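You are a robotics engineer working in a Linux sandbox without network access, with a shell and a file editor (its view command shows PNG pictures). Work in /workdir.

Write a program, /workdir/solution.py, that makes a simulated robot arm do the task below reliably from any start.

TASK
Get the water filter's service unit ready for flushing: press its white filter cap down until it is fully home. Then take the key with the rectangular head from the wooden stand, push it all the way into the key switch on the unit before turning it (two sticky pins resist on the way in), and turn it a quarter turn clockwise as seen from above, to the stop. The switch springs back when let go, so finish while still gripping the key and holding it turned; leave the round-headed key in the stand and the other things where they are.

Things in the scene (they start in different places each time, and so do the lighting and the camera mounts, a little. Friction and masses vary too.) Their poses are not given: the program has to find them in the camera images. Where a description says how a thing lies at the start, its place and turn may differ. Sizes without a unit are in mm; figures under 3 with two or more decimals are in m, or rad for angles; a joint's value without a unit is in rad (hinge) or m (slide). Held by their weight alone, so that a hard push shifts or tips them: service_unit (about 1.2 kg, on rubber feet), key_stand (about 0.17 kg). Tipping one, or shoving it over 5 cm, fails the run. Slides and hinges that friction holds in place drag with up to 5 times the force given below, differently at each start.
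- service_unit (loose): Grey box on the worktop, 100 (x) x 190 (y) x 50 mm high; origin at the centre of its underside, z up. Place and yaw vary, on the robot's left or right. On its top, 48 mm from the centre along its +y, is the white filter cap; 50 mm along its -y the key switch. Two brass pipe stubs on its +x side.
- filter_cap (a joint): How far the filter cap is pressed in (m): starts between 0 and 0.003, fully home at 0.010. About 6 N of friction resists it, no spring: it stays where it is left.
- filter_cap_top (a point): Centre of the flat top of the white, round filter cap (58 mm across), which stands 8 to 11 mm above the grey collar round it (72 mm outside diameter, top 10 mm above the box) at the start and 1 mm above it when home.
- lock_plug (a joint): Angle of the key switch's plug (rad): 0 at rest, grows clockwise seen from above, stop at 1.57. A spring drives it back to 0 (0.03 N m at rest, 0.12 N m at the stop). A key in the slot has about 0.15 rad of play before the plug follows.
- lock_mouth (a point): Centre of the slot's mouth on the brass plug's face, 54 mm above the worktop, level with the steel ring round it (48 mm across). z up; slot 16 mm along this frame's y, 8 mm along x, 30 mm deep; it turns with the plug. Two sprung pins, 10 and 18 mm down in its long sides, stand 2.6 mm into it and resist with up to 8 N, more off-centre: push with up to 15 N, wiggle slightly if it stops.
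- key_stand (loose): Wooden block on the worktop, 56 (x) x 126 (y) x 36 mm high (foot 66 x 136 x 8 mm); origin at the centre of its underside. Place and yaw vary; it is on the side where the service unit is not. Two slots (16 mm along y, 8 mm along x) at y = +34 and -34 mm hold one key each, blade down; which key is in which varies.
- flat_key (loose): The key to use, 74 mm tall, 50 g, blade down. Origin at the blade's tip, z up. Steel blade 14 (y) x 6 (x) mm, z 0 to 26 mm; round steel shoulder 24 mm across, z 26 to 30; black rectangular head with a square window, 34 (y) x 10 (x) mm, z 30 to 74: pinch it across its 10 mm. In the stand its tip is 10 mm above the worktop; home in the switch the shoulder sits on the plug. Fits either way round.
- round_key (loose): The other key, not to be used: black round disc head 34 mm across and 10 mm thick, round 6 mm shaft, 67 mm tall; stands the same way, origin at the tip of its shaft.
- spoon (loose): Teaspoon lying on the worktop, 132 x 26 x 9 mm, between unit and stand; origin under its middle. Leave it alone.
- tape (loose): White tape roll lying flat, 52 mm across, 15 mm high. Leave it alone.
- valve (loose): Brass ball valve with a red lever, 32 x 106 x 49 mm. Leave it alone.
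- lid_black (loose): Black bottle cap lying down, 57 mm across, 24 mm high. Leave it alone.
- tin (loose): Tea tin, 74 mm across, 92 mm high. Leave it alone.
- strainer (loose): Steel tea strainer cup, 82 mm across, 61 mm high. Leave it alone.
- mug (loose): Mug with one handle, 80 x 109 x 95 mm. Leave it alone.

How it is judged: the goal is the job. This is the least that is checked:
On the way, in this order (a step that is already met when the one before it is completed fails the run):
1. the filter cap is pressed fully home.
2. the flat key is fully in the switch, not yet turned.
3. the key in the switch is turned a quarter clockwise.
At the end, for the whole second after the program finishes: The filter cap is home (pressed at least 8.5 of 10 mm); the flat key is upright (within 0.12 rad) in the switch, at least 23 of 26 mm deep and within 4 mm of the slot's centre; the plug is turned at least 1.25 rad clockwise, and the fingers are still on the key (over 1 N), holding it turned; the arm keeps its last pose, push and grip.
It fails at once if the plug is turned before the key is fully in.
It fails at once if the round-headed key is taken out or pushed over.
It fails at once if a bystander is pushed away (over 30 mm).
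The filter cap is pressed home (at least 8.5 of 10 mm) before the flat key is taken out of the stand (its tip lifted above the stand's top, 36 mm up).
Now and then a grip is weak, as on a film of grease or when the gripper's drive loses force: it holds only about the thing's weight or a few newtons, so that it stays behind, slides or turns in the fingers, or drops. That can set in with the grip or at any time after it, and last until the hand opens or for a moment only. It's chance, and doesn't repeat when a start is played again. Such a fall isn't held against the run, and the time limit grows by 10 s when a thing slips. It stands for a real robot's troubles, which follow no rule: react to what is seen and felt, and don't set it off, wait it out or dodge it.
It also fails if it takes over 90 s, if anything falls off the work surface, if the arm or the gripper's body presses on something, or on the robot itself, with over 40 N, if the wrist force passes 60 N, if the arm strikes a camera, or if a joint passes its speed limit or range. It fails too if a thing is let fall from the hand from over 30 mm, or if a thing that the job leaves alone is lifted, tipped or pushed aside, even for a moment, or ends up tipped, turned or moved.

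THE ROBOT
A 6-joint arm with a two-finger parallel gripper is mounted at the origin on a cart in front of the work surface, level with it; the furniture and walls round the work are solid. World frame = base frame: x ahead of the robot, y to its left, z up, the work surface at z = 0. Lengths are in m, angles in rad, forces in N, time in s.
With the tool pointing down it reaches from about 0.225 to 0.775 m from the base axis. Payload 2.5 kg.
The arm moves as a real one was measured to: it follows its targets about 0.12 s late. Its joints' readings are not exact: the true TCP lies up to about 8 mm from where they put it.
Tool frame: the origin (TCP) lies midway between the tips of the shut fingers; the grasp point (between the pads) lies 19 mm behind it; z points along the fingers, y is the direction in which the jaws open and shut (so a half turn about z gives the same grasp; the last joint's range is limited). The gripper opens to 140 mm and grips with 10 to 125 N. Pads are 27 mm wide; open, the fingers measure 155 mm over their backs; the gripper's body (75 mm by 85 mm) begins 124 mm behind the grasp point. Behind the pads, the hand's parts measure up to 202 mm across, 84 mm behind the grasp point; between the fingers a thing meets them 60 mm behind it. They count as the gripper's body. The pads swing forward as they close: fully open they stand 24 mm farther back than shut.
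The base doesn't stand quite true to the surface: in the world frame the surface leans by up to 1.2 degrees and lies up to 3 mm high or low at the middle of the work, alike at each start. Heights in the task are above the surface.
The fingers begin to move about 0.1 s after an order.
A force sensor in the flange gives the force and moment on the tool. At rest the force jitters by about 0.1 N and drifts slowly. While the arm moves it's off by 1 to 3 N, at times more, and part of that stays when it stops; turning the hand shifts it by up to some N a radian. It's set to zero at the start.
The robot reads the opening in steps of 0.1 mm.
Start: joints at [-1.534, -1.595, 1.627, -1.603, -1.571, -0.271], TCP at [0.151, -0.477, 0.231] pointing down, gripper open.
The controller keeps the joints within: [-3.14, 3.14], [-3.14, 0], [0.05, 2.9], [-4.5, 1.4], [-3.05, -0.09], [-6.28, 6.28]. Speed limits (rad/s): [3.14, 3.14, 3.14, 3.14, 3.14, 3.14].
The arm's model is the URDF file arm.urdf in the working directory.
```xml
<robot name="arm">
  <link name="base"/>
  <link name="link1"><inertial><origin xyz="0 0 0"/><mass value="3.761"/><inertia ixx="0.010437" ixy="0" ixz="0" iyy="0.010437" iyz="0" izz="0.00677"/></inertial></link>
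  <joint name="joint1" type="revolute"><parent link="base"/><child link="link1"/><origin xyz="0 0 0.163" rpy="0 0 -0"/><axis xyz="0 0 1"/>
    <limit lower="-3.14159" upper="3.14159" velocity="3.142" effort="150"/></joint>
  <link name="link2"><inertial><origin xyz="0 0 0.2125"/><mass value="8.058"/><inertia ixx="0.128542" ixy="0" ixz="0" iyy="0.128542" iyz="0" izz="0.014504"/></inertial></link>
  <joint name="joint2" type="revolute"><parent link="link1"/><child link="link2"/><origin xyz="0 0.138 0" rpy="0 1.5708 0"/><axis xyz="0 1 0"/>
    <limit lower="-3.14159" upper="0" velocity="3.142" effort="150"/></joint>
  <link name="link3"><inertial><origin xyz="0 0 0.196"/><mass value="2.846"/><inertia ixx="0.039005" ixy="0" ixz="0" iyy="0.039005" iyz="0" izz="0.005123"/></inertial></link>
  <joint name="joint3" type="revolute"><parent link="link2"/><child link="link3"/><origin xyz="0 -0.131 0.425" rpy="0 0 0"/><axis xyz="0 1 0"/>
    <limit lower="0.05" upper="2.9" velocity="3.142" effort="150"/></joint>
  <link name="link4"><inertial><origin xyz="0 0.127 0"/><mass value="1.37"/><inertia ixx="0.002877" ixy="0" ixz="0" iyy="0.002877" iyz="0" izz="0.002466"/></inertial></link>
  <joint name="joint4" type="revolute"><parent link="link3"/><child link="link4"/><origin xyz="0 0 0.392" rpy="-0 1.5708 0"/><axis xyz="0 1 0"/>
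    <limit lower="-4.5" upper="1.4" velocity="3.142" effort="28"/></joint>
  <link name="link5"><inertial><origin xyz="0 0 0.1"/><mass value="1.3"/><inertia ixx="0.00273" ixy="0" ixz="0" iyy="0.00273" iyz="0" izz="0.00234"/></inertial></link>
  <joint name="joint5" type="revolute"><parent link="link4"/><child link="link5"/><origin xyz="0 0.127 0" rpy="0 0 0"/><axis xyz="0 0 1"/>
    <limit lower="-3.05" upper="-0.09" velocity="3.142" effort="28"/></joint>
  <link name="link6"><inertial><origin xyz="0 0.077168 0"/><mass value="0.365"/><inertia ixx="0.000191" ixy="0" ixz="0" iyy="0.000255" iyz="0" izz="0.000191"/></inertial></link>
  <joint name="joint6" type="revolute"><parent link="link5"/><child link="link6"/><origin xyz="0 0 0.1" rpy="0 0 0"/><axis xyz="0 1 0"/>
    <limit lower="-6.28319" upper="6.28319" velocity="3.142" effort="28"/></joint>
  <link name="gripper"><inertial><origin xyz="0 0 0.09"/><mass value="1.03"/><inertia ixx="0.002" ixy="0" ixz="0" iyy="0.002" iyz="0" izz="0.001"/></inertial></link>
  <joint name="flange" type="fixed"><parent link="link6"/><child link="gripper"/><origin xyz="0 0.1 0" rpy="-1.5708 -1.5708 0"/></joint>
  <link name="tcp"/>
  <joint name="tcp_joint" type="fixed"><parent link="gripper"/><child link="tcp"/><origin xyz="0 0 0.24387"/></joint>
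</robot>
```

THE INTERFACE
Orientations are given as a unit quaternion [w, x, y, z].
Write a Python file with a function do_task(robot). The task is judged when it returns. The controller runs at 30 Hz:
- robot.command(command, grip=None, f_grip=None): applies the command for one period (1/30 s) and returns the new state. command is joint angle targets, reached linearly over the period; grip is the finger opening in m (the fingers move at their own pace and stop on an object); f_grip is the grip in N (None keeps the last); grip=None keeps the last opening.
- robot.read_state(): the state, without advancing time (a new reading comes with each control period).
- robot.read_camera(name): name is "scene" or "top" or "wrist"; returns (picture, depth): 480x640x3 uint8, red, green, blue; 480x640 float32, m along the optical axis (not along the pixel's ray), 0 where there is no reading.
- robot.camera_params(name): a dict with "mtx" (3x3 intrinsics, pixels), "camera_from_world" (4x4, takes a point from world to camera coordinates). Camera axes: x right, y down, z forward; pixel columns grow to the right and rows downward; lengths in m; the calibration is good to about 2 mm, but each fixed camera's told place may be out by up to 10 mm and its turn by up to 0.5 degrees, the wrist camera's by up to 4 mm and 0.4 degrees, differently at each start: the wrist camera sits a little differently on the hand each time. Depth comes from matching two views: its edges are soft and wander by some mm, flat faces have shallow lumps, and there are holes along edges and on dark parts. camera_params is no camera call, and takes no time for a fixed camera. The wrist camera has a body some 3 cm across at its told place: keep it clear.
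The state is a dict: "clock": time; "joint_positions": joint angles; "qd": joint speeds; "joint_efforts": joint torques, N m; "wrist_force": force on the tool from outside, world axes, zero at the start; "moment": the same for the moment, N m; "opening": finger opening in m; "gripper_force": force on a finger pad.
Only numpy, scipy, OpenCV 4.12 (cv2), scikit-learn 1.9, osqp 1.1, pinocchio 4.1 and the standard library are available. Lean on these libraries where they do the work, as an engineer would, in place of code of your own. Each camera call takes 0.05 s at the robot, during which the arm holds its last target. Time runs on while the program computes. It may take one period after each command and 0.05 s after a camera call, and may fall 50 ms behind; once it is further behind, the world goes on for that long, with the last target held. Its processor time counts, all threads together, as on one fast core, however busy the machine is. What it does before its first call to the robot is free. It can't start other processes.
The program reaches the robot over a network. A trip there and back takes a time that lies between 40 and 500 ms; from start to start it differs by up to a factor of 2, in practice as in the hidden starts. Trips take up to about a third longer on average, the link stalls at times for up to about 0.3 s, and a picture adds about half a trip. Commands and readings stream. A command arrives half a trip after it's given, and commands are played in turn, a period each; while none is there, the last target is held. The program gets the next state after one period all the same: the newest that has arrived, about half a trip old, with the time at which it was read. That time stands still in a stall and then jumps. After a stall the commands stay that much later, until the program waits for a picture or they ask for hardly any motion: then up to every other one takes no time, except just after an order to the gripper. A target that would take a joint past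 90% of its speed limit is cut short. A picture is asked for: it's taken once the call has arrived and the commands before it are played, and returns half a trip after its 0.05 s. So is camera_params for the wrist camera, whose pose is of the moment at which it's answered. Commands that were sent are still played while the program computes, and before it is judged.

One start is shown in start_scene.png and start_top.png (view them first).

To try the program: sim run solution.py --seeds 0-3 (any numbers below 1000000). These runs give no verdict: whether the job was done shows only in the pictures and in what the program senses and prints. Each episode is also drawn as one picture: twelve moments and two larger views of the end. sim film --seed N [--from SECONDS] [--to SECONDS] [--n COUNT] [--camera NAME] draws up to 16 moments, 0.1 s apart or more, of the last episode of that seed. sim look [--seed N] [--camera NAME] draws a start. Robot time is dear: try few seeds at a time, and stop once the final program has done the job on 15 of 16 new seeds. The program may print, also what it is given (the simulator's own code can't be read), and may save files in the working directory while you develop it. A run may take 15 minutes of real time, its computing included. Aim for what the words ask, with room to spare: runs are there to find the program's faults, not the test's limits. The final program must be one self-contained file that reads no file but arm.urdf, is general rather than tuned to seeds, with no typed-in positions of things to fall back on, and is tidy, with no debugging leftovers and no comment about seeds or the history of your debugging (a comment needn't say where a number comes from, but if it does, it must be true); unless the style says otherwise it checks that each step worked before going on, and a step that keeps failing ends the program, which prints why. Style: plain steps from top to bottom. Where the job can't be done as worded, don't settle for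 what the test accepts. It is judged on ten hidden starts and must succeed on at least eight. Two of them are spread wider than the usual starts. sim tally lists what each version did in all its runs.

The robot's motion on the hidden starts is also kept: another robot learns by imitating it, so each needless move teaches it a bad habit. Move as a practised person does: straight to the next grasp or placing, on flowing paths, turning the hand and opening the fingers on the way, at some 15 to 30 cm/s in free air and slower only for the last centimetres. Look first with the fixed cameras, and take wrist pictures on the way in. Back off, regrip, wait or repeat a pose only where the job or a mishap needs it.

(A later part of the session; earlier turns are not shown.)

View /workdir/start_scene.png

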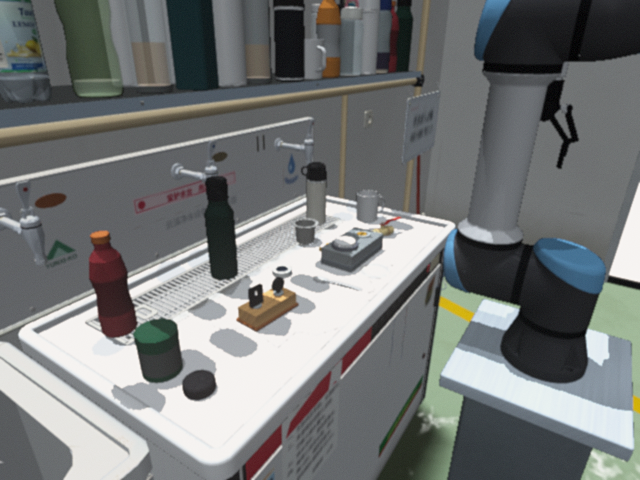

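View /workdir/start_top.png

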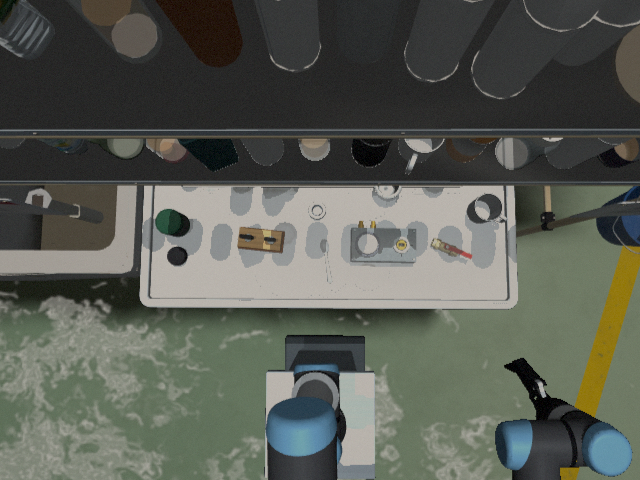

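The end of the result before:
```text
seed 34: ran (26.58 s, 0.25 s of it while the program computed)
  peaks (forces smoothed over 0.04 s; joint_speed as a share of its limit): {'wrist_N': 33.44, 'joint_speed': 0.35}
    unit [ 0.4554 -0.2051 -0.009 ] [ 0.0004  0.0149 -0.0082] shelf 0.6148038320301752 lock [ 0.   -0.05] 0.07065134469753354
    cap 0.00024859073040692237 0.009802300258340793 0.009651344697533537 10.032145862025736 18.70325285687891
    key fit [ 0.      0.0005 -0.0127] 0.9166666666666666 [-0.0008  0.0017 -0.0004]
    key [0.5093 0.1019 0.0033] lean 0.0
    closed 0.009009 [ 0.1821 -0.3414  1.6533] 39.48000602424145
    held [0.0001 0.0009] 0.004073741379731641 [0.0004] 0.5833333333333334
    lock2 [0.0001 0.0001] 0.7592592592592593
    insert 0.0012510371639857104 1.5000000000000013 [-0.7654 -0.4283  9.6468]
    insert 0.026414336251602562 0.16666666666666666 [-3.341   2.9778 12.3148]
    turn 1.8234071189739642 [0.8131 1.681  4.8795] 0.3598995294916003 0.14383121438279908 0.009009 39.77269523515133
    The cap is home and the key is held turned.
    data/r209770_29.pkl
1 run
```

```bash
cd /workdir; cp solution.py solution_dev.txt; sed -i '/# DEV$/d' solution.py; cat solution.py; awk 'length>115' solution.py
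```

```text
"""Press the filter cap home, put the flat key into the key switch and hold it turned.

Units are m, rad, N and s. Poses are 4x4 matrices in the robot's base frame.
"""
import cv2
import numpy as np
import pinocchio as pin
from scipy.interpolate import BSpline
from scipy.ndimage import map_coordinates
from scipy.optimize import least_squares
from scipy.spatial.transform import Rotation

DT = 1 / 30
SPEED = 0.28             # in free air
ACCELERATION = 0.6
TRIES = 4

BOX_TOP = 0.050          # heights above the worktop
CAP_HOME = 0.061
LOCK_MOUTH = 0.054
STAND_TOP = 0.036
KEY_IN_STAND = 0.010
CAP_Y, LOCK_Y, SLOT_Y = 0.048, -0.050, 0.034

BLADE = 0.026            # heights along the key, from its tip
HEAD_BOTTOM, HEAD_TOP = 0.030, 0.074
PINCH = 0.033            # where the fingertips end: just above the shoulder
ENTERED = 0.005          # with this much of it in the slot the blade is past the mouth
HEAD_WIDTH, HEAD_THICKNESS = 0.034, 0.010

FINGERTIP_EDGE = 0.013   # from the tool's axis to the edge that the wrist camera sees
OPEN = 0.045
GRIP_FORCE = 40.0
WRIST_ROOM = 0.052       # the wrist's radius and a margin, kept between tool axis and shelf
SHELF_HEIGHT = 0.41      # from here up the shelf is in the wrist's way


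class Failure(Exception):
    """A step did not work and cannot be mended."""


class Slip(Exception):
    """The key is not in the fingers as it should be and has to be taken anew."""


# ---------------------------------------------------------------- poses

def shift(x=0.0, y=0.0, z=0.0):
    pose = np.eye(4)
    pose[:3, 3] = x, y, z
    return pose


def turn(x=0.0, y=0.0, z=0.0):
    pose = np.eye(4)
    pose[:3, :3] = Rotation.from_rotvec([x, y, z]).as_matrix()
    return pose


def planar(pose, change):
    """The pose moved in its own plane by x, y and yaw."""
    return pose @ shift(*change[:2]) @ turn(z=change[2])


def apply(pose, points):
    return np.asarray(points) @ pose[:3, :3].T + pose[:3, 3]


inv = np.linalg.inv

# The tool pointing down a thing's z, jaws along its x, wrist camera on its -y side.
DOWN = np.array([[0, -1, 0, 0], [-1, 0, 0, 0], [0, 0, -1, 0], [0, 0, 0, 1.0]])
WELL_HELD = inv(shift(z=PINCH) @ DOWN)   # the key's pose in the tool frame


def height_over(frame, pose):
    return apply(inv(frame), pose[:3, 3])[2]


def leaned(pose, shelf_x):
    """The pose, leaned about its y just enough for a hand on its z axis to clear the shelf."""
    lever = SHELF_HEIGHT - pose[2, 3]
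    excess = pose[0, 3] + lever * pose[0, 2] + WRIST_ROOM - shelf_x
    lean = max(excess, 0.0) / (lever * pose[0, 0])
    if abs(lean) > 0.2:
        raise Failure("the shelf leaves no room for the wrist")
    return pose @ turn(y=-lean)


# ---------------------------------------------------------------- the arm

def timed_path(start, poses, speed):
    """Poses, one per period, on a smooth path that rounds the corners at all but the last pose."""
    knots = [np.r_[p[:3, 3], pin.log3(p[:3, :3] @ start[:3, :3].T)] for p in [start, *poses]]
    degree = min(2, len(poses))
    breaks = np.r_[[0] * degree, np.linspace(0, 1, len(knots) - degree + 1), [1] * degree]
    path = BSpline(breaks, np.array(knots), degree)(np.linspace(0, 1, 200))
    steps = np.diff(path * [1, 1, 1, 0.2, 0.2, 0.2], axis=0)
    ds = np.linalg.norm(steps, axis=1) + 1e-9
    bend = np.linalg.norm(np.diff(steps / ds[:, None], axis=0), axis=1) / ds[1:] + 1e-9
    v = np.r_[0, np.minimum(speed, np.sqrt(2 * ACCELERATION / bend)), 0]
    for i in range(len(ds)):
        v[i + 1] = min(v[i + 1], np.sqrt(v[i] ** 2 + 2 * ACCELERATION * ds[i]))
    for i in reversed(range(len(ds))):
        v[i] = min(v[i], np.sqrt(v[i + 1] ** 2 + 2 * ACCELERATION * ds[i]))
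    t = np.r_[0, np.cumsum(2 * ds / (v[1:] + v[:-1]))]
    index = np.interp(np.arange(-4 * DT, t[-1] + 6 * DT, DT), t, np.arange(len(t)))
    samples = np.column_stack([np.interp(index, np.arange(len(t)), column) for column in path.T])
    samples = np.lib.stride_tricks.sliding_window_view(samples, 6, axis=0).mean(axis=-1)
    return [pin.SE3(pin.exp3(s[3:]) @ start[:3, :3], s[:3]).homogeneous for s in samples]


class Arm:
    """Cartesian motion, force readings and wrist pictures."""

    def __init__(self, robot):
        self.model = pin.buildModelFromUrdf("arm.urdf")
        self.data = self.model.createData()
        self.tcp = self.model.getFrameId("tcp")
        self.robot = robot
        self.state = robot.read_state()
        self.joints = np.array(self.state["joint_positions"])
        self.target = self.tool_pose(self.joints)
        self.work = inv(DOWN)   # in the tool frame: the point that pushes, its z against the push
        self.stale = 0          # periods since the last new reading
        self.readings = [np.zeros(6)]
        self.zero = np.zeros(6)
        told = robot.camera_params("wrist")
        self.lens = told["mtx"]
        self.mount = inv(self.target) @ inv(told["camera_from_world"])

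    def tool_pose(self, joints):
        pin.framesForwardKinematics(self.model, self.data, np.asarray(joints))
        return self.data.oMf[self.tcp].homogeneous.copy()

    @property
    def pose(self):
        return self.tool_pose(self.state["joint_positions"])

    @property
    def force(self):
        return np.mean(self.readings[-2:], axis=0)[:3] - self.zero[:3]

    @property
    def push(self):
        return self.force @ (self.target @ self.work)[:3, 2]

    @property
    def torque(self):
        """The moment that resists a clockwise twist."""
        return (np.mean(self.readings[-2:], axis=0) - self.zero)[3:] @ (self.target @ self.work)[:3, 2]

    def tare(self):
        self.zero = np.mean(self.readings[-5:], axis=0)

    def solve(self, pose, joints):
        """The joint angles for a tool pose, from angles near it."""
        for _ in range(3):
            now = self.tool_pose(joints)
            error = np.r_[pose[:3, 3] - now[:3, 3], pin.log3(pose[:3, :3] @ now[:3, :3].T)]
            jacobian = pin.computeFrameJacobian(self.model, self.data, joints, self.tcp,
                                                pin.LOCAL_WORLD_ALIGNED)
            joints = joints + np.linalg.solve(jacobian, error)
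        return joints

    def step(self, pose, grip=None):
        self.joints, self.target = self.solve(pose, self.joints), pose
        clock = self.state["clock"]
        self.state = self.robot.command(self.joints, grip=grip, f_grip=GRIP_FORCE)
        self.stale = self.stale + 1 if self.state["clock"] == clock else 0
        self.readings.append(np.r_[self.state["wrist_force"], self.state["moment"]])

    def hold(self, seconds):
        for _ in range(round(seconds / DT)):
            self.step(self.target)

    def move(self, *poses, speed=SPEED, grip=None, grip_after=0.0, stop_if=None):
        """Flow past the poses to the last one. Brakes and returns False if stop_if() holds."""
        path = timed_path(self.target, poses, speed)
        for i, pose in enumerate(path):
            self.step(pose, grip=grip if i * DT >= grip_after else None)
            if stop_if and stop_if():
                for ahead in np.cumsum(np.linspace(0.9, 0.1, 9)):
                    a, b = (pin.SE3(path[min(i + int(ahead) + k, len(path) - 1)]) for k in (0, 1))
                    self.step(pin.SE3.Interpolate(a, b, ahead % 1).homogeneous)
                return False
        return True

    def feel(self, advance=0.0, twist=0.0):
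        """One period in contact: advance (m/s), twist clockwise (rad/s) and yield to side forces."""
        if self.stale > 1:
            return self.step(self.target)
        work = self.target @ self.work
        side = (self.force @ work[:3, :3])[:2]
        excess = max(np.linalg.norm(side) - 1.5, 0.0)
        give = side / (excess + 1.5) * min(2.5e-4 * excess, 0.004)
        self.step(work @ shift(*give * DT, -advance * DT) @ turn(z=-twist * DT) @ inv(self.work))

    def fingers(self, opening):
        """Open or shut the fingers and wait until they have moved and stand still."""
        self.step(self.target, grip=opening)
        seen = [self.state["opening"]]
        for _ in range(45):
            self.step(self.target)
            if not self.stale:
                seen.append(self.state["opening"])
            if abs(seen[-1] - seen[0]) > 0.003 and np.ptp(seen[-3:]) < 3e-4:
                break

    def look(self):
        self.hold(0.1)
        picture, depth = self.robot.read_camera("wrist")
        self.state = self.robot.read_state()
        return View(picture, depth, self.lens, self.pose @ self.mount)


# ---------------------------------------------------------------- seeing

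class View:
    """A picture with its depth and the camera's pose."""

    def __init__(self, picture, depth, lens, pose):
        self.picture, self.depth, self.lens, self.pose = picture, depth, lens, pose

    def points(self, stride=1, around=None):
        """The points in space, if asked only those of a window around a pose's origin."""
        v, u = np.mgrid[:self.depth.shape[0]:stride, :self.depth.shape[1]:stride]
        depth = self.depth[::stride, ::stride]
        keep = depth > 0
        if around is not None:
            middle = self.project(around[:3, 3])
            keep &= (np.abs(u - middle[0]) < 50) & (np.abs(v - middle[1]) < 100)
        pixels = np.column_stack([u[keep], v[keep], np.ones(keep.sum())])
        return apply(self.pose, pixels @ inv(self.lens).T * depth[keep, None])

    def project(self, points):
        pixels = apply(inv(self.pose), points) @ self.lens.T
        return pixels[..., :2] / pixels[..., 2:]

    def darkness(self):
        return -np.log(cv2.cvtColor(self.picture, cv2.COLOR_RGB2GRAY) + np.float32(80))

    def brassiness(self):
        """Red over blue, whatever the light or shade."""
        red, green, blue = cv2.split(self.picture.astype(np.float32))
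        return (red - blue) / (red + green + blue + 30)


def fixed_view(robot, name):
    told = robot.camera_params(name)
    return View(*robot.read_camera(name), told["mtx"], inv(told["camera_from_world"]))


def find_worktop(points):
    """A frame on the worktop's plane, nearly the base frame."""
    points = points[(np.abs(points[:, 2]) < 0.03) & (points[:, 0] > 0.33) & (np.abs(points[:, 1]) < 0.5)]
    if len(points) < 100:
        raise Failure("the worktop is not in view")
    terms = np.column_stack([points[:, :2], np.ones(len(points))])
    plane = np.array([0, 0, np.median(points[:, 2])])
    for tolerance in (0.015, 0.008, 0.004, 0.003, 0.002):
        near = np.abs(terms @ plane - points[:, 2]) < tolerance
        plane = np.linalg.lstsq(terms[near], points[near, 2], rcond=None)[0]
    return shift(z=plane[2]) @ turn(x=plane[1], y=-plane[0])


def unit_shape(x, y):
    """The unit's height at x, y, and where that is to be compared."""
    radius = np.hypot(x, y - CAP_Y)
    box = (np.abs(x) < 0.050) & (np.abs(y) < 0.095)
    height = np.select([radius < 0.029, radius < 0.036, box], [0.070, 0.060, BOX_TOP])
    return height, (np.abs(x) < 0.066) & (np.abs(y) < 0.111)


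def stand_shape(x, y):
    keys = (np.abs(x) < 0.005) & (np.abs(np.abs(y) - SLOT_Y) < 0.017)
    block = (np.abs(x) < 0.028) & (np.abs(y) < 0.063)
    return np.select([keys, block], [0.060, STAND_TOP]), (np.abs(x) < 0.048) & (np.abs(y) < 0.083)


def match_shape(points, frame, shape, reach, cell, yaws):
    """The pose on the frame's plane, within reach of its origin, where the shape fits best."""
    half = round(0.13 / cell)
    middle = np.round(np.array(reach) / cell).astype(int) + half
    local = apply(inv(frame), points)
    cells = np.round(local[:, :2] / cell).astype(int) + middle
    keep = np.all((cells >= 0) & (cells <= 2 * middle), axis=1) & (np.abs(local[:, 2] - 0.04) < 0.06)
    heights = np.full(2 * middle + 1, -1, np.float32)
    np.maximum.at(heights, tuple(cells[keep].T), local[keep, 2])
    seen = np.float32(heights > -1)
    heights *= seen
    x, y = np.mgrid[-half:half + 1, -half:half + 1] * cell
    fits = []
    for yaw in yaws:
        model, area = map(np.float32, shape(x * np.cos(yaw) + y * np.sin(yaw),
                                            y * np.cos(yaw) - x * np.sin(yaw)))
        error = sum(cv2.matchTemplate(a, b, cv2.TM_CCORR) for a, b in (
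            (heights ** 2, area), (-2 * heights, model), (0.2 + 0.8 * seen, model ** 2)))
        least, _, where, _ = cv2.minMaxLoc(error / np.sum(model ** 2))
        fits.append((least, yaw, *(np.array(where[::-1]) + half - middle) * cell))
    error, yaw, x, y = min(fits)
    if error > 0.45:
        raise Failure(f"nothing in view fits the {shape.__name__.replace('_', ' ')}")
    return frame @ shift(x, y) @ turn(z=yaw)


def refind(view, rough, shape, top):
    """The pose of the unit or the stand in a wrist view, from a rough one."""
    points = view.points(2)
    worktop = find_worktop(points[::8])
    local = inv(worktop) @ rough
    guess = worktop @ shift(*local[:2, 3]) @ turn(z=np.arctan2(local[1, 0], local[0, 0]))
    pose = match_shape(points, guess, shape, (0.03, 0.03), 0.003, np.radians(np.arange(-10, 11, 2.5)))
    local = apply(inv(pose), points)
    on_top = (shape(*local[:, :2].T)[0] == top) & (np.abs(local[:, 2] - top) < 0.003)
    return pose @ shift(z=np.median(local[on_top, 2]) - top)


def fit_edges(view, image, edges, start, reach):
    """Fit parameters so that edges(parameters) lie where the image falls off most steeply.

    The edges are pairs of points in space, each edge with the image's high side to its left
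    as the camera sees it. Returns the parameters and the share of the outline that was found.
    """
    def outline(parameters):
        ends = view.project(edges(parameters))
        along = ends[:, 1] - ends[:, 0]
        points = ends[:, None, 0] + np.linspace(0.15, 0.85, 6)[:, None] * along[:, None]
        outward = along[:, ::-1] * [-1, 1] / np.linalg.norm(along, axis=1, keepdims=True)
        return points.reshape(-1, 2), np.repeat(outward, 6, axis=0)

    def misfit(parameters):
        return np.sum((outline(parameters)[0] - found) * outward, axis=1)

    fitted = np.array(start, float)
    for pixels in (reach, 2.0, 1.5):
        points, outward = outline(fitted)
        offsets = np.arange(-pixels - 0.75, pixels + 0.8, 0.25)
        probes = points[:, None] + offsets[:, None] * outward[:, None]
        profiles = map_coordinates(image, [probes[..., 1], probes[..., 0]], order=1, mode="nearest")
        drop = profiles[:, :-6] - profiles[:, 6:]
        weight = np.clip(drop - 0.7 * drop.max(axis=1, keepdims=True), 0, None) + 1e-9
        found = points + outward * (weight @ offsets[3:-3] / weight.sum(axis=1))[:, None]
        clear = drop.max(axis=1) > 0.08
        fitted = least_squares(lambda p: np.r_[misfit(p) * clear, p - start], fitted,
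                               loss="soft_l1", f_scale=0.3, x_scale=1e-3, max_nfev=12).x
    return fitted, np.mean(clear & (np.abs(misfit(fitted)) < 0.8))


def polygon_edges(corners):
    return np.stack([corners, np.roll(corners, -1, axis=0)], axis=1)
< truncated lines 352-376 >
... where the unit should have it")
    rough = rough @ shift(*np.percentile(grid[brass, :2], [3, 97], axis=0).mean(axis=0))
    edges = plug_edges(view, rough)
    fitted, share = fit_edges(view, brassiness, lambda p: apply(planar(rough, p), edges), [0, 0, 0], 3.0)
    return planar(rough, fitted) if share > 0.5 else rough


def refine_lock(view, mouth):
    """The pose of the slot's mouth, from the half of the plug that the held key leaves in view."""
    edges = plug_edges(view, mouth, visible_to=0.0)
    fitted, share = fit_edges(view, view.brassiness(), lambda p: apply(mouth @ shift(*p), edges), [0, 0], 3.5)
    return mouth @ shift(*fitted) if share > 0.5 else mouth


HEAD_CORNERS = np.array([(x * HEAD_THICKNESS / 2, y * HEAD_WIDTH / 2, z)
                         for x in (-1, 1) for y in (-1, 1) for z in (HEAD_BOTTOM, HEAD_TOP)])


def head_top(points, slot):
    """The points on top of whatever stands in the slot (a frame at a key's tip), in that frame."""
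    local = apply(inv(slot), points)
    return local[(np.abs(local[:, 0]) < 0.013) & (np.abs(local[:, 1]) < 0.026)
                 & (local[:, 2] > 0.045) & (local[:, 2] < 0.100)]


def find_standing_key(view, slot):
    """The pose of the flat key if it stands in the slot, else None. The round key is 7 mm lower."""
    top = head_top(view.points(around=slot @ shift(z=HEAD_TOP)), slot)
    if len(top) < 60:
        return None
    height = np.percentile(top[:, 2], 60)
    if height < HEAD_TOP - 0.004:
        return None
    top = top[np.abs(top[:, 2] - height) < 0.004]
    rough = slot @ shift(*np.percentile(top[:, :2], [5, 95], axis=0).mean(axis=0), height - HEAD_TOP)
    pixels = np.float32(view.project(apply(rough, HEAD_CORNERS)))
    edges = polygon_edges(HEAD_CORNERS[cv2.convexHull(pixels, clockwise=True, returnPoints=False).ravel()])
    fitted, share = fit_edges(view, view.darkness(), lambda p: apply(planar(rough, p), edges), [0, 0, 0], 4.0)
    return planar(rough, fitted) if share > 0.5 else rough


def find_held_key(view, tool, lock):
    """The key's pose in the tool frame, from the top of its head, seen between the fingers."""
    nominal = tool @ WELL_HELD @ shift(z=HEAD_TOP)
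    points = view.points(around=nominal)
    local = apply(inv(nominal), points[apply(inv(lock), points)[:, 2] > 0.02])
    local = local[np.all(np.abs(local - [0, 0, -0.015]) < [0.002, 0.045, 0.03], axis=1)]
    if len(local) < 40:
        return WELL_HELD    # nothing to go by; the push will tell
    faces = []
    for pitch in np.arange(-0.8, 0.81, 0.04):
        heights = apply(turn(x=-pitch), local)[:, 2]
        counts, bins = np.histogram(heights, np.arange(-0.07, 0.05, 0.0005))
        level = bins[np.argmax(np.convolve(counts, [1, 1, 1], "same"))] + 0.00025
        faces.append(local[np.abs(heights - level) < 0.001])
    face = max(faces, key=len)
    slope, level = np.polyfit(face[:, 1], face[:, 2], 1)
    middle = np.percentile(face[:, 1], [2, 98]).mean()
    key = nominal @ shift(0, middle, level + slope * middle) @ turn(x=np.arctan(slope)) @ shift(z=-HEAD_TOP)
    ends = np.array([HEAD_CORNERS[[0, 4]], HEAD_CORNERS[[7, 3]]]) * [0.6, 1, 1]
    fitted, share = fit_edges(view, view.darkness(), lambda p: apply(key @ shift(y=p[0]), ends), [0], 4.0)
    held = inv(tool) @ key @ shift(y=fitted[0])
    _, sideways, up = apply(inv(WELL_HELD), held[:3, 3])
    return held if abs(sideways) > 0.0025 or up < -0.0015 else WELL_HELD


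def find_fingertips(view, tool):
    """How far along the tool's x and y the shut fingertips seem to be from where they are."""
    def edges(p):
        corners = [(0, p[3], -0.03), (0, p[2], 0), (0, -p[2], 0), (0, -p[3], -0.03)]
        return apply(tool @ shift(FINGERTIP_EDGE + p[0], p[1]), polygon_edges(np.array(corners))[:3])

    darkness = view.darkness()
    u, v = np.round(view.project(apply(tool, [FINGERTIP_EDGE, 0, 0]))).astype(int)
    template = np.zeros((16, 34), np.float32)
    template[6:, 5:29] = 1
    scores = cv2.matchTemplate(darkness[v - 20:v + 24, u - 31:u + 31], template, cv2.TM_CCOEFF)
    pixel = apply(inv(view.pose), tool[:3, 3])[2] / view.lens[0, 0]
    right, down = (np.array(cv2.minMaxLoc(scores)[3]) - 14) * pixel
    fitted, share = fit_edges(view, darkness, edges, [-down, right, 0.0075, 0.0075], 2.5)
    if share < 0.5:
        raise Failure("the wrist camera does not show the fingertips")
    return fitted[:2]


def survey(robot):
    """From the top camera: the unit, the stand, the likelier slot of the flat key, the shelf's edge."""
    points = fixed_view(robot, "top").points()
    points = points[(points[:, 0] > 0.25) & (points[:, 0] < 0.75) & (np.abs(points[:, 1]) < 0.6)]
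    middle = find_worktop(points[::8]) @ shift(x=0.5)
    unit = match_shape(points, middle, unit_shape, (0.16, 0.48), 0.005, np.radians(np.arange(-180, 180, 6)))
    stand = match_shape(points, middle, stand_shape, (0.16, 0.48), 0.005, np.radians(np.arange(-90, 90, 6)))
    side = max((-1, 1), key=lambda s: np.sum(
        head_top(points, stand @ shift(0, s * SLOT_Y, KEY_IN_STAND))[:, 2] - 0.045))
    overhead = points[(np.abs(points[:, 2] - SHELF_HEIGHT - 0.05) < 0.05) & (np.abs(points[:, 1]) < 0.4)]
    shelf_x = np.percentile(overhead[:, 0], 5) if len(overhead) > 100 else np.inf
    return unit, stand, side, shelf_x


# ---------------------------------------------------------------- the steps

def press_cap(arm, cap, travel):
    """Press the cap (a frame on its top) in. Returns the tool's pose with the cap home."""
    arm.move(cap @ shift(z=0.006) @ DOWN)
    arm.tare()
    touch, drag = None, []
    while True:
        height = height_over(cap, arm.pose)
        if touch is None and arm.push > 3.0:
            touch = height
        pressed = 0.0 if touch is None else touch - height
        if 0.001 < pressed < travel - 0.002:
            drag.append(arm.push)
        limit = min(np.median(drag) + 8.0, 38.0) if drag and pressed > travel - 0.001 else 38.0
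        if arm.push > limit:
            break
        if height < -travel - 0.008:
            raise Failure("the fingers found no stop under the cap")
        near_home = touch is not None and height_over(cap, arm.target) < touch - travel + 0.001
        arm.feel(0.003 if near_home or arm.push > 33.0 else 0.008)
    if pressed < travel - 0.002:
        raise Failure(f"the cap went in only {pressed * 1e3:.1f} of {travel * 1e3:.1f} mm")
    return arm.pose


def holds_key(arm):
    return abs(arm.state["opening"] - HEAD_THICKNESS) < 0.004


def empty(arm):
    return arm.state["opening"] < HEAD_THICKNESS / 2


def firm(arm, share=0.25):
    return arm.state["gripper_force"] > share * GRIP_FORCE


def aligned(pose, shelf_x):
    """A key's pose, tilted within the play of its slot if the hand over it has to clear the shelf."""
    return leaned(pose @ shift(z=BLADE / 2), shelf_x) @ shift(z=-BLADE / 2)


def grip_key(arm, key, shelf_x):
    """Pinch the standing key's head."""
    pinch = aligned(key, shelf_x) @ inv(WELL_HELD)
    start = -height_over(pinch, arm.target)
    arm.move(pinch @ shift(z=-0.85 * start), pinch @ shift(z=-0.7 * start), pinch, speed=0.15)
    arm.work = WELL_HELD
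    arm.tare()
    arm.fingers(0.0)
    if not holds_key(arm) or not firm(arm):
        raise Slip("the fingers have no firm hold of the key")


def push_key(arm, lock):
    """Push the key down the slot until it stops, wiggling if it sticks. Returns the depth of its tip."""
    def depth(tool):
        return -height_over(lock, tool @ arm.work)

    stuck, deepest, pace_in_slot = 0.0, -np.inf, 0.009
    while stuck < 1.5 and depth(arm.target) < BLADE + 0.006 and not empty(arm):
        reached, ordered = depth(arm.pose), depth(arm.target)
        if arm.push > 7.0 and reached > BLADE - 0.0015:
            break
        stuck += DT
        if reached > deepest + 0.0005:
            stuck, deepest = 0.0, reached
        if not firm(arm, 0.75):
            pace_in_slot = 0.004    # the key may have slid down and be home early
        if reached < ENTERED and arm.push > 3.0:
            arm.feel(1.5e-4 * (9.0 - arm.push))
        elif arm.push > 10.0:
            arm.feel(1.5e-4 * (14.0 - arm.push), twist=0.5 * np.cos(4 * np.pi * stuck))
        else:
            pace = 0.005 if ordered < 0.002 else pace_in_slot if ordered < BLADE - 0.001 else 0.002
            arm.feel(min(pace, 0.0012 * (12.0 - arm.push)))
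    arm.hold(0.2)
    return depth(arm.pose)


def is_home(arm, depth):
    """The key bears on the plug at full depth. (It can slide up 3 mm, till its shoulder meets the fingers.)"""
    return arm.push > 6.0 and -0.0015 < depth - BLADE < 0.004


def enter_slot(arm, lock, home):
    """Bring the key's tip into the slot and push on; if it lands on the plug, try round about."""
    for number, offset in enumerate(0.003 * np.array([(0, 0), (0, 1), (0, -1), (1, 0), (-1, 0),
                                                      (1, 1), (-1, -1), (1, -1), (-1, 1)])):
        arm.move(home @ shift(*offset, BLADE + 0.002) @ inv(arm.work))
        if number == 0:
            arm.tare()
        depth = push_key(arm, lock)
        if depth > ENTERED or empty(arm):
            return depth
        arm.move(arm.target @ arm.work @ shift(z=max(depth, 0) + 0.003) @ inv(arm.work))
    raise Failure("the key does not find its way into the slot")


def carry_and_insert(arm, lock, shelf_x):
    """Draw the key from the stand, carry it over and push it in. Returns the depth of its tip."""
    hover = aligned(lock @ shift(z=-BLADE), shelf_x) @ shift(z=BLADE + 0.04) @ inv(WELL_HELD)
    if not arm.move(arm.target @ shift(z=-0.03), arm.target @ shift(z=-0.10), hover @ shift(z=-0.025), hover,
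                    stop_if=lambda: empty(arm)):
        raise Slip("the key has left the fingers")
    for _ in range(TRIES):
        view = arm.look()
        if empty(arm):
            raise Slip("the key has left the fingers")
        arm.work = find_held_key(view, arm.pose, lock)
        lock = refine_lock(view, lock)
        depth = enter_slot(arm, lock, aligned(lock @ shift(z=-BLADE), shelf_x))
        if is_home(arm, depth) or empty(arm):
            return depth

        # The key may have slid: let go of it only if it really is in the slot.
        key = arm.pose @ find_held_key(arm.look(), arm.pose, lock)
        if height_over(lock, key) < -ENTERED:
            return depth
        arm.move(arm.target @ shift(z=-0.03), hover)
    raise Failure("the key keeps missing the slot")


def turn_key(arm):
    """Turn clockwise until the stop is felt above the spring and friction. Turn back if that fails."""
    start, rate, drag = arm.target, 0.0, []

    def turned(tool):
        return -pin.log3((start @ arm.work)[:3, :3].T @ (tool @ arm.work)[:3, :3])[2]

    def on_stop(margin):
        return len(drag) > 0 and turned(arm.pose) > 1.65 and arm.torque > np.median(drag) + margin

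    while holds_key(arm) and not on_stop(0.06) and turned(arm.target) < 2.05 and arm.torque < 0.6:
        if 1.45 < turned(arm.pose) < 1.68:
            drag.append(arm.torque)
        rate = min(rate + 3.0 * DT, 1.1, np.sqrt(0.15 ** 2 + 4.0 * max(1.76 - turned(arm.target), 0)))
        arm.feel(np.clip(1e-4 * (6.0 - arm.push), -0.002, 0.001), rate)
    arm.hold(0.4)
    if not (holds_key(arm) and firm(arm) and on_stop(0.04)):
        arm.move(start @ shift(z=-0.0007))
        raise Slip("the key did not stay turned to the stop")


def look_for_key(arm, stand, lock):
    """The pose of the flat key and whether it is in the switch, or None if it stands nowhere in view."""
    view = arm.look()
    if np.linalg.norm(arm.pose[:2, 3] - lock[:2, 3]) < 0.06:
        key = find_standing_key(view, lock @ shift(z=-BLADE))
        return key, key is not None
    if np.linalg.norm(arm.pose[:2, 3] - stand[:2, 3]) < 0.09:
        stand = refind(view, stand, stand_shape, STAND_TOP)
        for side in (-1, 1):
            key = find_standing_key(view, stand @ shift(0, side * SLOT_Y, KEY_IN_STAND))
            if key is not None:
                return key, False
    return None, False


def do_job(robot):
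    arm = Arm(robot)
    rough_unit, stand, side, shelf_x = survey(robot)

    # From just above the cap, see the unit and the shut fingertips, which show how the camera sits.
    above = leaned(rough_unit @ shift(0, CAP_Y, 0.070), shelf_x - 0.01) @ shift(z=0.035) @ DOWN
    arm.move(above @ shift(z=-0.07), above, grip=0.0)
    view = arm.look()
    seen_from = arm.pose
    arm.mount = shift(*-find_fingertips(view, seen_from)) @ arm.mount
    view.pose = seen_from @ arm.mount
    lock = find_lock(view, refind(view, rough_unit, unit_shape, BOX_TOP) @ shift(0, LOCK_Y, LOCK_MOUTH))
    unit = lock @ shift(0, -LOCK_Y, -LOCK_MOUTH)
    local = apply(inv(unit @ shift(y=CAP_Y)), view.points(2))
    cap_height = np.median(local[(np.hypot(*local[:, :2].T) < 0.022) & (local[:, 2] < 0.08), 2])
    top_error = unit[:3, 3] - rough_unit[:3, 3]
    stand, shelf_x = shift(*top_error) @ stand, shelf_x + top_error[0]

    # Press the cap home. The height felt there tells how far back the camera sits.
    home = press_cap(arm, leaned(unit @ shift(0, CAP_Y, cap_height), shelf_x), cap_height - CAP_HOME)
    ray = np.array([FINGERTIP_EDGE, 0, 0]) - arm.mount[:3, 3]
    slide = ray / ray[2] * (CAP_HOME - height_over(unit, home))
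    arm.mount = shift(*slide) @ arm.mount
    lock = shift(*seen_from[:3, :3] @ slide) @ lock

    # Go over to the flat key.
    over_key = aligned(stand @ shift(0, side * SLOT_Y, KEY_IN_STAND), shelf_x) @ shift(z=0.098) @ DOWN
    arm.move(arm.target @ shift(z=-0.07), over_key @ shift(z=-0.03), over_key, grip=OPEN, grip_after=0.5)

    # Take it, push it in and turn it. After a slip, take it again from where it is.
    for _ in range(TRIES):
        key, in_switch = look_for_key(arm, stand, lock)
        if key is None:
            raise Failure("the flat key stands neither in the stand nor in the switch")
        try:
            if in_switch:
                grip_key(arm, lock @ shift(z=height_over(lock, key) - 0.001), shelf_x)
                depth = push_key(arm, lock)
            else:
                grip_key(arm, key, shelf_x)
                depth = carry_and_insert(arm, lock, shelf_x)
            if not (is_home(arm, depth) and firm(arm) and arm.work is WELL_HELD):
                raise Slip("the key is not pushed home with a sound grip")
            turn_key(arm)
            return
        except Slip as slip:
            print(f"At {arm.state['clock']:.1f} s {slip}.")
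            if not empty(arm) or np.linalg.norm(arm.pose[:2, 3] - lock[:2, 3]) < 0.06:
                arm.fingers(OPEN)
            else:
                arm.move(over_key @ shift(z=-0.02), over_key, grip=OPEN)
    raise Failure("the key keeps slipping")


def do_task(robot):
    try:
        do_job(robot)
        print("The cap is home and the key is held turned.")
    except Failure as failure:
        print(f"Gave up: {failure}.")
```

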